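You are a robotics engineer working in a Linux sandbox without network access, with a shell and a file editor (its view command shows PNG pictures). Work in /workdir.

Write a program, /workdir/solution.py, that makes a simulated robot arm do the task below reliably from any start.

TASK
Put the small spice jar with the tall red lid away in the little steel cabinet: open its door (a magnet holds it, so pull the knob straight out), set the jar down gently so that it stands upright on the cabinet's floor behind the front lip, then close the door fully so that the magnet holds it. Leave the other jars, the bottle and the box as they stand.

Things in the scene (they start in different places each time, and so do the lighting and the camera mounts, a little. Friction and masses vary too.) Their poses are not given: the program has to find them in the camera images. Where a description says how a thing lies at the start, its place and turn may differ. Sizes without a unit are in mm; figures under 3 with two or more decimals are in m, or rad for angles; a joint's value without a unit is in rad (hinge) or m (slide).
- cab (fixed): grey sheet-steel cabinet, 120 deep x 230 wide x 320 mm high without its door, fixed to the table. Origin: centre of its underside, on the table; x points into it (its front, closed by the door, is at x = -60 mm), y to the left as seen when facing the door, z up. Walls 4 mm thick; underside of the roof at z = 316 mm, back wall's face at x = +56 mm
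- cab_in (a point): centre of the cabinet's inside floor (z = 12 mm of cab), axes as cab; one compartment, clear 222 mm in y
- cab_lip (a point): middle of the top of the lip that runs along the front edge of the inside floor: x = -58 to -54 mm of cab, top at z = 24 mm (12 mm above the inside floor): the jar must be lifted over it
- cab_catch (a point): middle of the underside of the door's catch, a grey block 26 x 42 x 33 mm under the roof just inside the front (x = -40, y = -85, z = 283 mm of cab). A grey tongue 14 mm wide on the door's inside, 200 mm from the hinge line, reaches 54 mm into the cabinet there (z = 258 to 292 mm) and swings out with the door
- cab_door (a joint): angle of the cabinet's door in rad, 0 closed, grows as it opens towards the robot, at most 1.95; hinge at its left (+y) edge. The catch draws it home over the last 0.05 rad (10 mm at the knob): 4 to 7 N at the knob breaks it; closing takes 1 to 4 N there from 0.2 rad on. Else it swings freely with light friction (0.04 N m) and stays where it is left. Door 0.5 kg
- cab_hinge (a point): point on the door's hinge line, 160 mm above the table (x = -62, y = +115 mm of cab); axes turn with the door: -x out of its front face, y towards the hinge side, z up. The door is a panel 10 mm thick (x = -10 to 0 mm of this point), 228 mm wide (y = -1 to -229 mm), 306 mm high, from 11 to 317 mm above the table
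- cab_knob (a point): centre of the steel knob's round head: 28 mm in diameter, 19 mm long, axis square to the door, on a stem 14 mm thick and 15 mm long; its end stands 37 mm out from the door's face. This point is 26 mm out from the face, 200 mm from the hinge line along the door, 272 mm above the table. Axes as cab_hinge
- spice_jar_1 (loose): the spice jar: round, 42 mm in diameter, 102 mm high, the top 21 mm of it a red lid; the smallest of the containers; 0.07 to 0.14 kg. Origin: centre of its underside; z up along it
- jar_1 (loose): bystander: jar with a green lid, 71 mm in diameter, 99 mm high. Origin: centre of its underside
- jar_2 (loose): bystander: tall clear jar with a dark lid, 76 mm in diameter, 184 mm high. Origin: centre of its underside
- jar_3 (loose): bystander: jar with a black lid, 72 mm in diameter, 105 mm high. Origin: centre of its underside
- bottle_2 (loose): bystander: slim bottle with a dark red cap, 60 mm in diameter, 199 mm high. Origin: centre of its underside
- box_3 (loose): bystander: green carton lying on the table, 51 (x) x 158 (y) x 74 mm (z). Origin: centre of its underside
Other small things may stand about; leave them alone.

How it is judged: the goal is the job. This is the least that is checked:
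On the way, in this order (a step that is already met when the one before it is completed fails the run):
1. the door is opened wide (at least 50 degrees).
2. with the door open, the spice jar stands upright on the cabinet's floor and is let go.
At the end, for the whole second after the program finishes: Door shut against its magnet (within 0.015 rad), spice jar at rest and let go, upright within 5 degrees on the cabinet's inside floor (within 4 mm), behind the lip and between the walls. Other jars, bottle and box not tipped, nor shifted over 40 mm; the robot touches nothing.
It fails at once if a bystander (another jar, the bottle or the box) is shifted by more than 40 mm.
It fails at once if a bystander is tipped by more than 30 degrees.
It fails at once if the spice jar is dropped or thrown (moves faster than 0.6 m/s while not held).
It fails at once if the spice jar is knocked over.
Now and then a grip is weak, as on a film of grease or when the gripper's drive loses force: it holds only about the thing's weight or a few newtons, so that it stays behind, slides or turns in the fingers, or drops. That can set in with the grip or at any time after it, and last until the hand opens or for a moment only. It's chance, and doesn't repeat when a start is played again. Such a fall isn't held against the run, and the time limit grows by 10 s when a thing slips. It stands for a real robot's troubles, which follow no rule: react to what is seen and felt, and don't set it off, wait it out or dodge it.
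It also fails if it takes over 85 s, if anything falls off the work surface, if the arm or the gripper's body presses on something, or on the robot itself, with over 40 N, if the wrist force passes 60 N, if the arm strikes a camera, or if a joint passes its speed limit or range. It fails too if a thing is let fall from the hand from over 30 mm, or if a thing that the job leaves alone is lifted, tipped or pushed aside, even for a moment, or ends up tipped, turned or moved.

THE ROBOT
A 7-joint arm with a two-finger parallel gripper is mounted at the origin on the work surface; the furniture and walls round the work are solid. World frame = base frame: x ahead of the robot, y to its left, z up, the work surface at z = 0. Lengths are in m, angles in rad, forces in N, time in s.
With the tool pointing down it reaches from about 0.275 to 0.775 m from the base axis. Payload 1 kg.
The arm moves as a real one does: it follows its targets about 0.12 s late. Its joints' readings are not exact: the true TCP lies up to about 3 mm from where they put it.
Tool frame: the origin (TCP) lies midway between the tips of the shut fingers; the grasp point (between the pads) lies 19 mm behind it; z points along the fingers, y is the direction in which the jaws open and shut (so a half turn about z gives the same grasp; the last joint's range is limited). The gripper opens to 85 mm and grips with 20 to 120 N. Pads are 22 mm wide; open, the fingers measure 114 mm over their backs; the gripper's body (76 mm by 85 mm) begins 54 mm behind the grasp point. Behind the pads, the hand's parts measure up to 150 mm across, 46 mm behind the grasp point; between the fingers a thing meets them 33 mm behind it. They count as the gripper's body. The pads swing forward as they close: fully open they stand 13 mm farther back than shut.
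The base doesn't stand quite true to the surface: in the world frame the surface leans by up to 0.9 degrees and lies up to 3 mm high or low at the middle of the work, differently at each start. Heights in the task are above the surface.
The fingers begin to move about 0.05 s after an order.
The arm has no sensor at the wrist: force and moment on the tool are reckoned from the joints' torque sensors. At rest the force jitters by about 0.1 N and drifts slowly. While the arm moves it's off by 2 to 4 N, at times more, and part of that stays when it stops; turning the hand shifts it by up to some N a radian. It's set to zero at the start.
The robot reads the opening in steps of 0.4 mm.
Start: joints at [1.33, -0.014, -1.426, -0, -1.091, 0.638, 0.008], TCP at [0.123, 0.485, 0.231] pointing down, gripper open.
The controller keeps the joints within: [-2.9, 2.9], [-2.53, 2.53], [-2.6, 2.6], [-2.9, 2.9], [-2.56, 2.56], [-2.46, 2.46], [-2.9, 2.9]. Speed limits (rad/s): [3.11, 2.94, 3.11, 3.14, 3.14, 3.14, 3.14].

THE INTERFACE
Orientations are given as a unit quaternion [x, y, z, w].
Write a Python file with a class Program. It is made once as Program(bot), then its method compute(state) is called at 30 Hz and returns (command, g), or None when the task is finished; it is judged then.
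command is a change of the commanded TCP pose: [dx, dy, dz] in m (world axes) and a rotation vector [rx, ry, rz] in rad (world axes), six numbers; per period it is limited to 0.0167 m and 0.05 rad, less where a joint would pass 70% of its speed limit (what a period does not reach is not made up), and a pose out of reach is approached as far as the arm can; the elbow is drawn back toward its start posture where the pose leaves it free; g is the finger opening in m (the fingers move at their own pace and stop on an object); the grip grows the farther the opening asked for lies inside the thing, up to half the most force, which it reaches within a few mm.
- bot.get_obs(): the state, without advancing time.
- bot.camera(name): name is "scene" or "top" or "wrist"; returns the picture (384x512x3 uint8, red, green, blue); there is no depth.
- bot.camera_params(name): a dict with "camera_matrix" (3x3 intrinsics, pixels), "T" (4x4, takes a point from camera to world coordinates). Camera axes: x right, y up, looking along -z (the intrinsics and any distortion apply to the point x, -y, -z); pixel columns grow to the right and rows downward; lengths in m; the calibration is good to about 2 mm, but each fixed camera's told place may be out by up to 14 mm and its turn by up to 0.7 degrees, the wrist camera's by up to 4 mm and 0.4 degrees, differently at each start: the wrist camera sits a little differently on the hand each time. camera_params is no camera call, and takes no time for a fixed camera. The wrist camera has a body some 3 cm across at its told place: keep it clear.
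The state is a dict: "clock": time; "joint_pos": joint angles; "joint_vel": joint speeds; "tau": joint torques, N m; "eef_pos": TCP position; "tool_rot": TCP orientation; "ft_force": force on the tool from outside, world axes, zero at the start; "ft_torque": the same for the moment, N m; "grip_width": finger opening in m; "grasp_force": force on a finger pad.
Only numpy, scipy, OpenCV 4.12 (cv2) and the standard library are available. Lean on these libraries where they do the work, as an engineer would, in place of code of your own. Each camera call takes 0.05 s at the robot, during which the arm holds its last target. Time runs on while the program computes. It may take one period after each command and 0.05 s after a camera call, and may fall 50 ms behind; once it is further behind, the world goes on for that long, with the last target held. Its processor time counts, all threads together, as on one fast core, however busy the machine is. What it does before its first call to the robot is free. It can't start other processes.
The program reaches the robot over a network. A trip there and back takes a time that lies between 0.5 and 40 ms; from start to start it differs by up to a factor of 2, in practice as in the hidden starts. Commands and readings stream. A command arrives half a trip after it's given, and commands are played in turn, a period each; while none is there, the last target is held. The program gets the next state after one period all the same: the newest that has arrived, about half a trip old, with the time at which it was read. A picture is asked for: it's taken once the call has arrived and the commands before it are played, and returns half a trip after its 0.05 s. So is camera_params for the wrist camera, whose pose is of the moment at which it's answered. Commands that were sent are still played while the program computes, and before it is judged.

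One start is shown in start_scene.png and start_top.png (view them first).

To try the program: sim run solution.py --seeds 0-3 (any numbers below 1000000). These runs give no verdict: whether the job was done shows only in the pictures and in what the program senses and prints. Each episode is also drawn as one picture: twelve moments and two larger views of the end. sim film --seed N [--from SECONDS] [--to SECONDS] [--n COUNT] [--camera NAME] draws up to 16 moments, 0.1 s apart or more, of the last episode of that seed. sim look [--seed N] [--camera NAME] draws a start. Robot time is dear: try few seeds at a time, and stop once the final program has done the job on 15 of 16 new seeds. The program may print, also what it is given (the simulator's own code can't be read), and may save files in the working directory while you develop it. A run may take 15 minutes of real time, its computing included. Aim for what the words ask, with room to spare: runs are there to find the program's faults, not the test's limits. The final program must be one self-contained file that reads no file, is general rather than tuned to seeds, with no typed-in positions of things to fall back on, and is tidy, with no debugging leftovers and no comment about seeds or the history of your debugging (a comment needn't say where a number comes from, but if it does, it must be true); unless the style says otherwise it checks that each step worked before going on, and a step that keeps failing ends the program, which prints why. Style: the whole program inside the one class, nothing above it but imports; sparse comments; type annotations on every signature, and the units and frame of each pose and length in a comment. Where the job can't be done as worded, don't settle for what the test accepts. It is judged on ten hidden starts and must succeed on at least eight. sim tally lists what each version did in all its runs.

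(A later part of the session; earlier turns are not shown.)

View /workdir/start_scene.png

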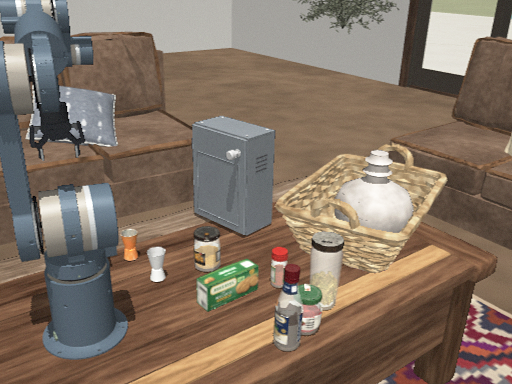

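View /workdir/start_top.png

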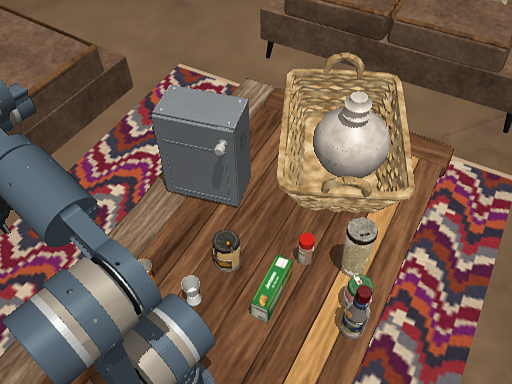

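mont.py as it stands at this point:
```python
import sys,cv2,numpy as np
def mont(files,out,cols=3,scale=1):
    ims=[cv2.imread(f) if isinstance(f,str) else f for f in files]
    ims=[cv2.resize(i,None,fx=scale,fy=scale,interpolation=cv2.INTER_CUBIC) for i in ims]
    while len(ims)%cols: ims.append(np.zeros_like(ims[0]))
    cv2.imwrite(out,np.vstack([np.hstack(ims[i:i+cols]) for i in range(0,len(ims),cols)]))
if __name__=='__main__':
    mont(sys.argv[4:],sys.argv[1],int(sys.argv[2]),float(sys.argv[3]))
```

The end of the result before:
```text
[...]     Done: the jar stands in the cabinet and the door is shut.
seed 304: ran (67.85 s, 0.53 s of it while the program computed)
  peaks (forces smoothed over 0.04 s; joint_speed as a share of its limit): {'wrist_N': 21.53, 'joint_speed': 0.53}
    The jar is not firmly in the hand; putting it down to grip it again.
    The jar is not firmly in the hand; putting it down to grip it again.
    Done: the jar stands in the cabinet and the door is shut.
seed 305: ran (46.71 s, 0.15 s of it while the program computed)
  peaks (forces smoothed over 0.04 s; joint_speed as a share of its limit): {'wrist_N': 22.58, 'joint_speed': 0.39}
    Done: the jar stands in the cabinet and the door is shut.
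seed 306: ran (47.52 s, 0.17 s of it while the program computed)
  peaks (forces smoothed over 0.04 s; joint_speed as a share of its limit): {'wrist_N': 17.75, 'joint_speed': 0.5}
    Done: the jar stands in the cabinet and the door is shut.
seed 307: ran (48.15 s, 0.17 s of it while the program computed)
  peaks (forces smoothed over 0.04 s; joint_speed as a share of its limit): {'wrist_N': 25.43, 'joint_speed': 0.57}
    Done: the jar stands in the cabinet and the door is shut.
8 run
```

```bash
cd /workdir; sim run solution.py --seeds 308-315 | tee r2.txt | grep -v -e drawn -e printed:; sim film --seed 304 --from 21 --to 46 --n 16 --camera wrist;  sim film --seed 300 --from 0 --to 48 --n 2 --camera scene
```

```text
seed 308: ran (48.88 s, 0.18 s of it while the program computed)
  peaks (forces smoothed over 0.04 s; joint_speed as a share of its limit): {'wrist_N': 22.89, 'joint_speed': 0.53}
    Done: the jar stands in the cabinet and the door is shut.
seed 309: ran (59.19 s, 0.31 s of it while the program computed)
  peaks (forces smoothed over 0.04 s; joint_speed as a share of its limit): {'wrist_N': 23.77, 'joint_speed': 0.53}
    The jar is not firmly in the hand; putting it down to grip it again.
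    Done: the jar stands in the cabinet and the door is shut.
seed 310: ran (49.78 s, 0.18 s of it while the program computed)
  peaks (forces smoothed over 0.04 s; joint_speed as a share of its limit): {'wrist_N': 20.04, 'joint_speed': 0.55}
    Done: the jar stands in the cabinet and the door is shut.
seed 311: ran (50.28 s, 0.17 s of it while the program computed)
  peaks (forces smoothed over 0.04 s; joint_speed as a share of its limit): {'wrist_N': 22.23, 'joint_speed': 0.56}
    Done: the jar stands in the cabinet and the door is shut.
seed 312: ran (47.65 s, 0.13 s of it while the program computed)
  peaks (forces smoothed over 0.04 s; joint_speed as a share of its limit): {'wrist_N': 22.64, 'joint_speed': 0.42}
    Done: the jar stands in the cabinet and the door is shut.
seed 313: ran (47.15 s, 0.19 s of it while the program computed)
  peaks (forces smoothed over 0.04 s; joint_speed as a share of its limit): {'wrist_N': 20.77, 'joint_speed': 0.44}
    Done: the jar stands in the cabinet and the door is shut.
seed 314: ran (60.28 s, 0.33 s of it while the program computed)
  peaks (forces smoothed over 0.04 s; joint_speed as a share of its limit): {'wrist_N': 25.48, 'joint_speed': 0.52}
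    The jar is not firmly in the hand; putting it down to grip it again.
    Done: the jar stands in the cabinet and the door is shut.
seed 315: ran (48.43 s, 0.23 s of it while the program computed)
  peaks (forces smoothed over 0.04 s; joint_speed as a share of its limit): {'wrist_N': 23.11, 'joint_speed': 0.54}
    Done: the jar stands in the cabinet and the door is shut.
8 run
picture: /workdir/pics/part_3_304.png
picture: /workdir/pics/part_4_300.png
```

```bash
cd /workdir; cat > v.py <<'E'
import re,subprocess,cv2,numpy as np
from mont import mont
T={int(a):float(b) for a,b in re.findall(r'seed (\d+): ran \(([\d.]+)',open('r1.txt').read()+open('r2.txt').read())}
def film(s,a,b,cam):
    o=subprocess.run(f'sim film --seed {s} --from {a} --to {b} --n 2 --camera {cam}',shell=True,capture_output=True,text=True).stdout
    im=cv2.imread(o.split()[-1]);return im
A=[];B=[];C=[]
for s,t in T.items():
    im=film(s,0,t-.05,'scene');h=im.shape[0];w=h*4//3;a,b=im[:,:w],im[:,w:2*w]
    d=np.clip(cv2.absdiff(a,b).astype(int)*4,0,255).astype(np.uint8);A.append(d[int(.2*h):int(.95*h),int(.2*w):int(.95*w)])
    im=film(s,t-9.6,t-9.5,'scene');B.append(im[int(.2*h):int(.95*h),int(.2*w):int(.95*w)])
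print(im.shape);sc=500/A[0].shape[1]
mont(A,'m.png',4,sc);mont([cv2.convertScaleAbs(b,alpha=1.5) for b in B],'m2.png',4,sc)
E
python3 v.py
```

View /workdir/m.png

View /workdir/m2.png

View /workdir/pics/part_3_304.png

```text
(450, 1200, 3)
```

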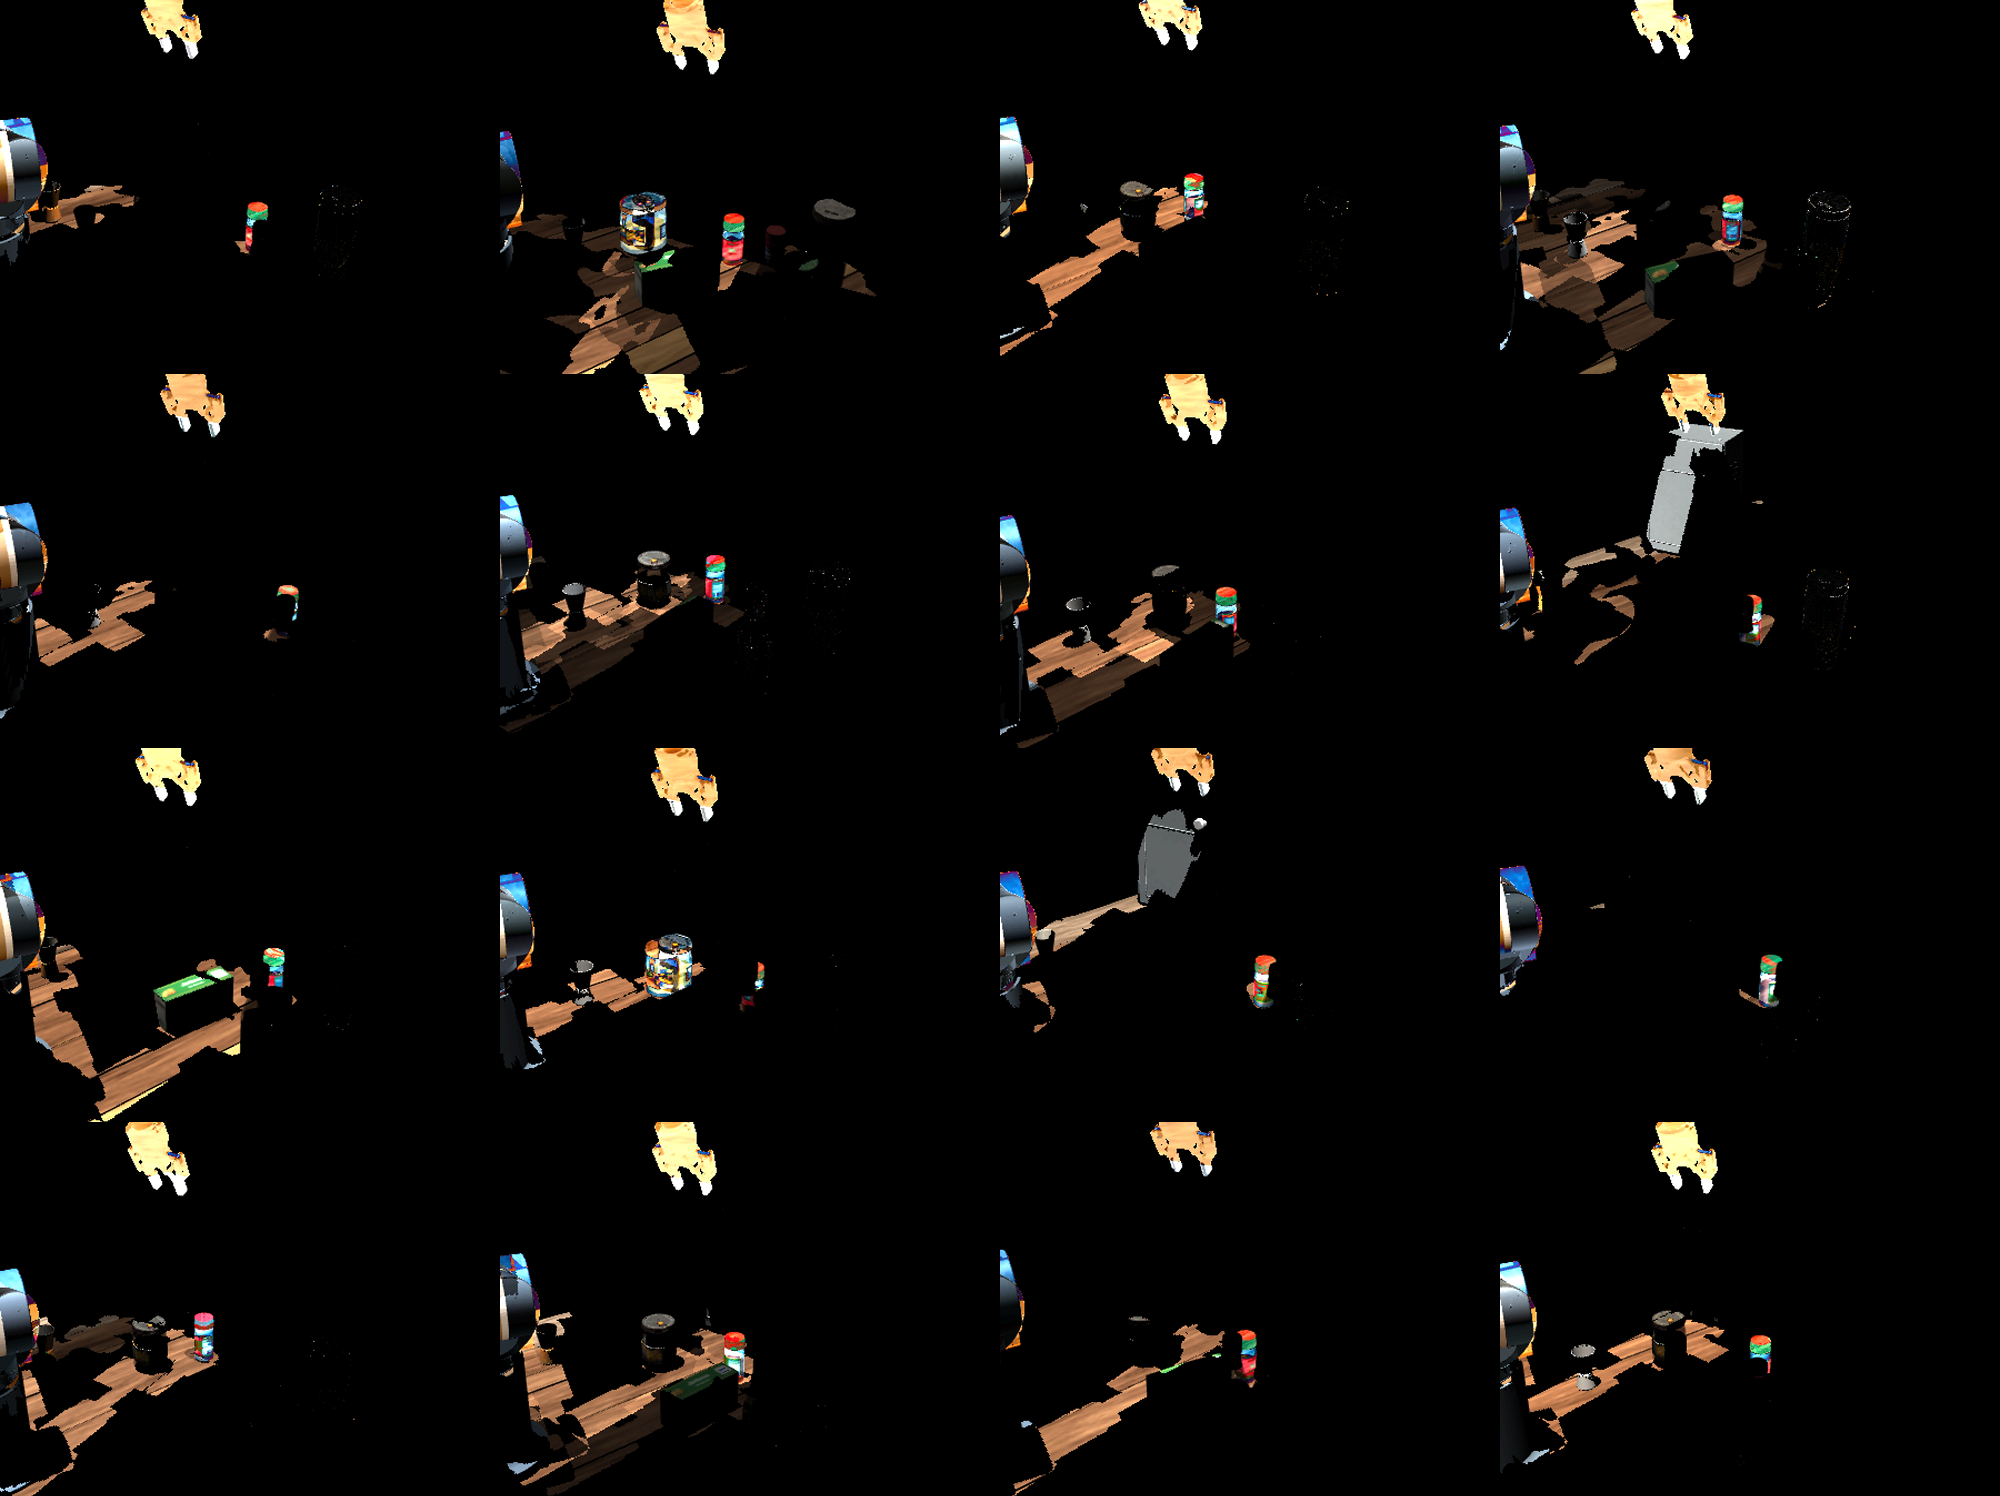

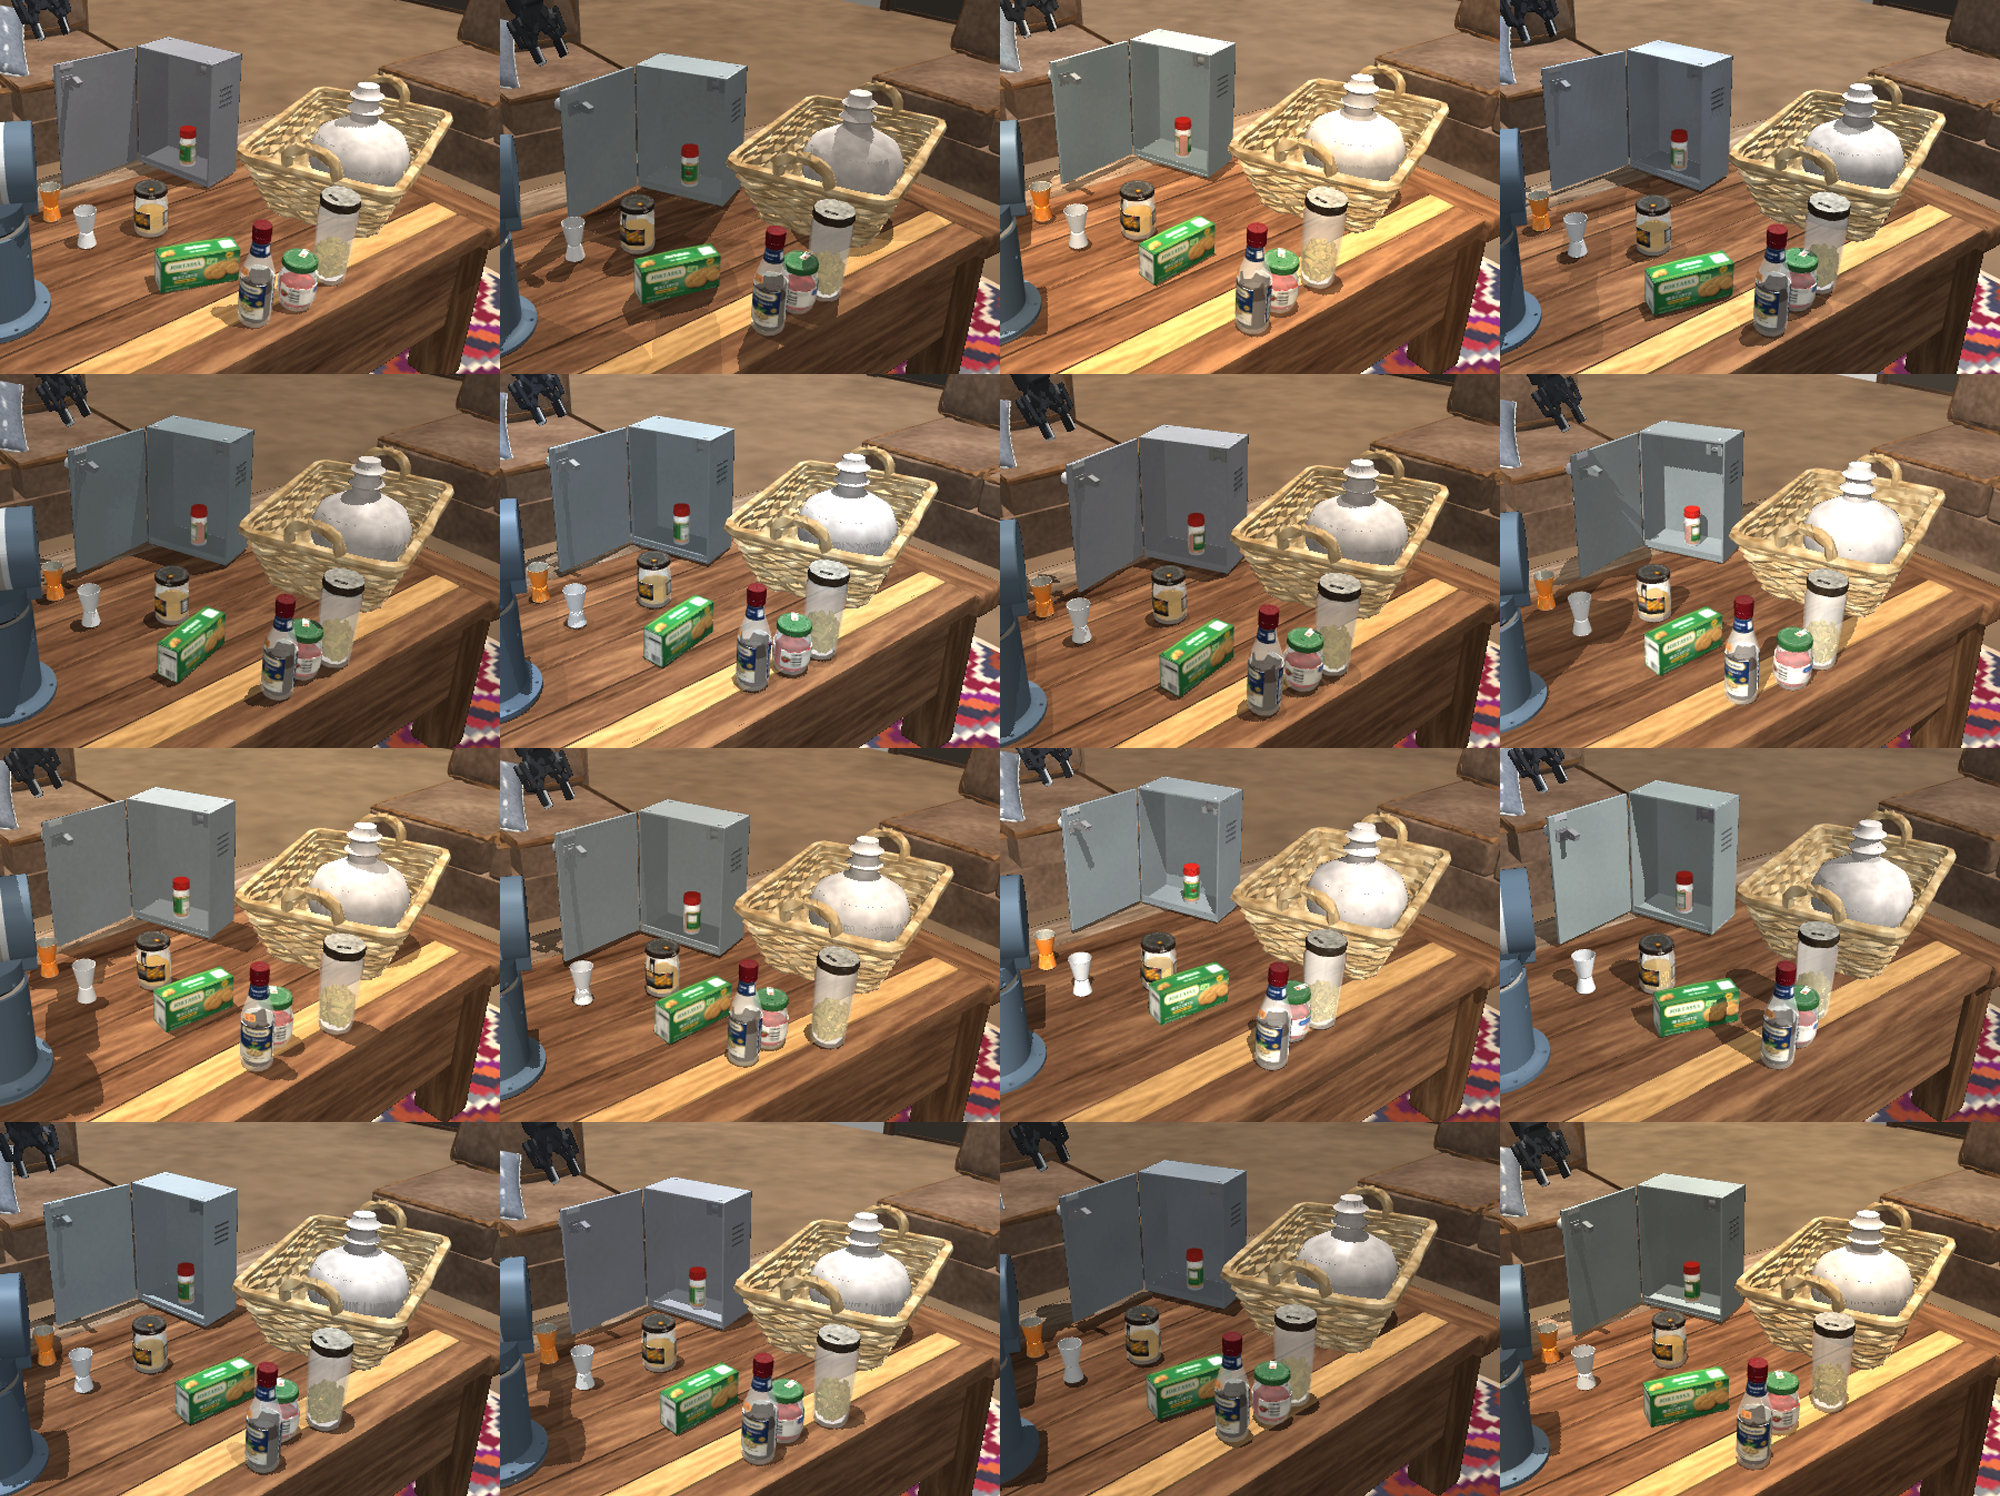

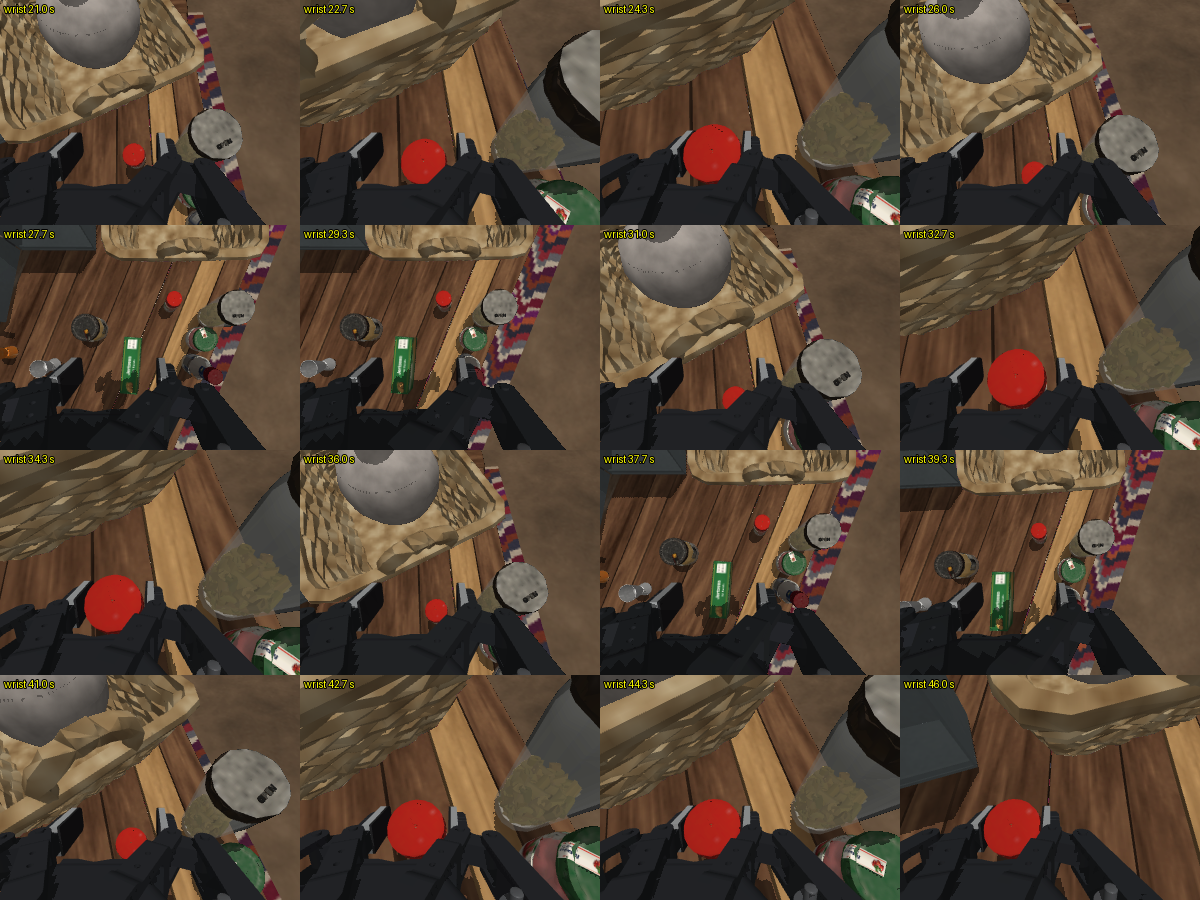

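```bash
cd /workdir; a=$(sim film --seed 301 --from 8 --to 12.4 --n 12 --camera scene | awk '{print $2}'); b=$(sim film --seed 309 --from 8 --to 12.4 --n 12 --camera scene| awk '{print $2}'); python3 -c "
import cv2,numpy as np
cv2.imwrite('m.png',cv2.convertScaleAbs(np.vstack([cv2.imread('$a'),cv2.imread('$b')]),alpha=1.5))"
```

View /workdir/m.png

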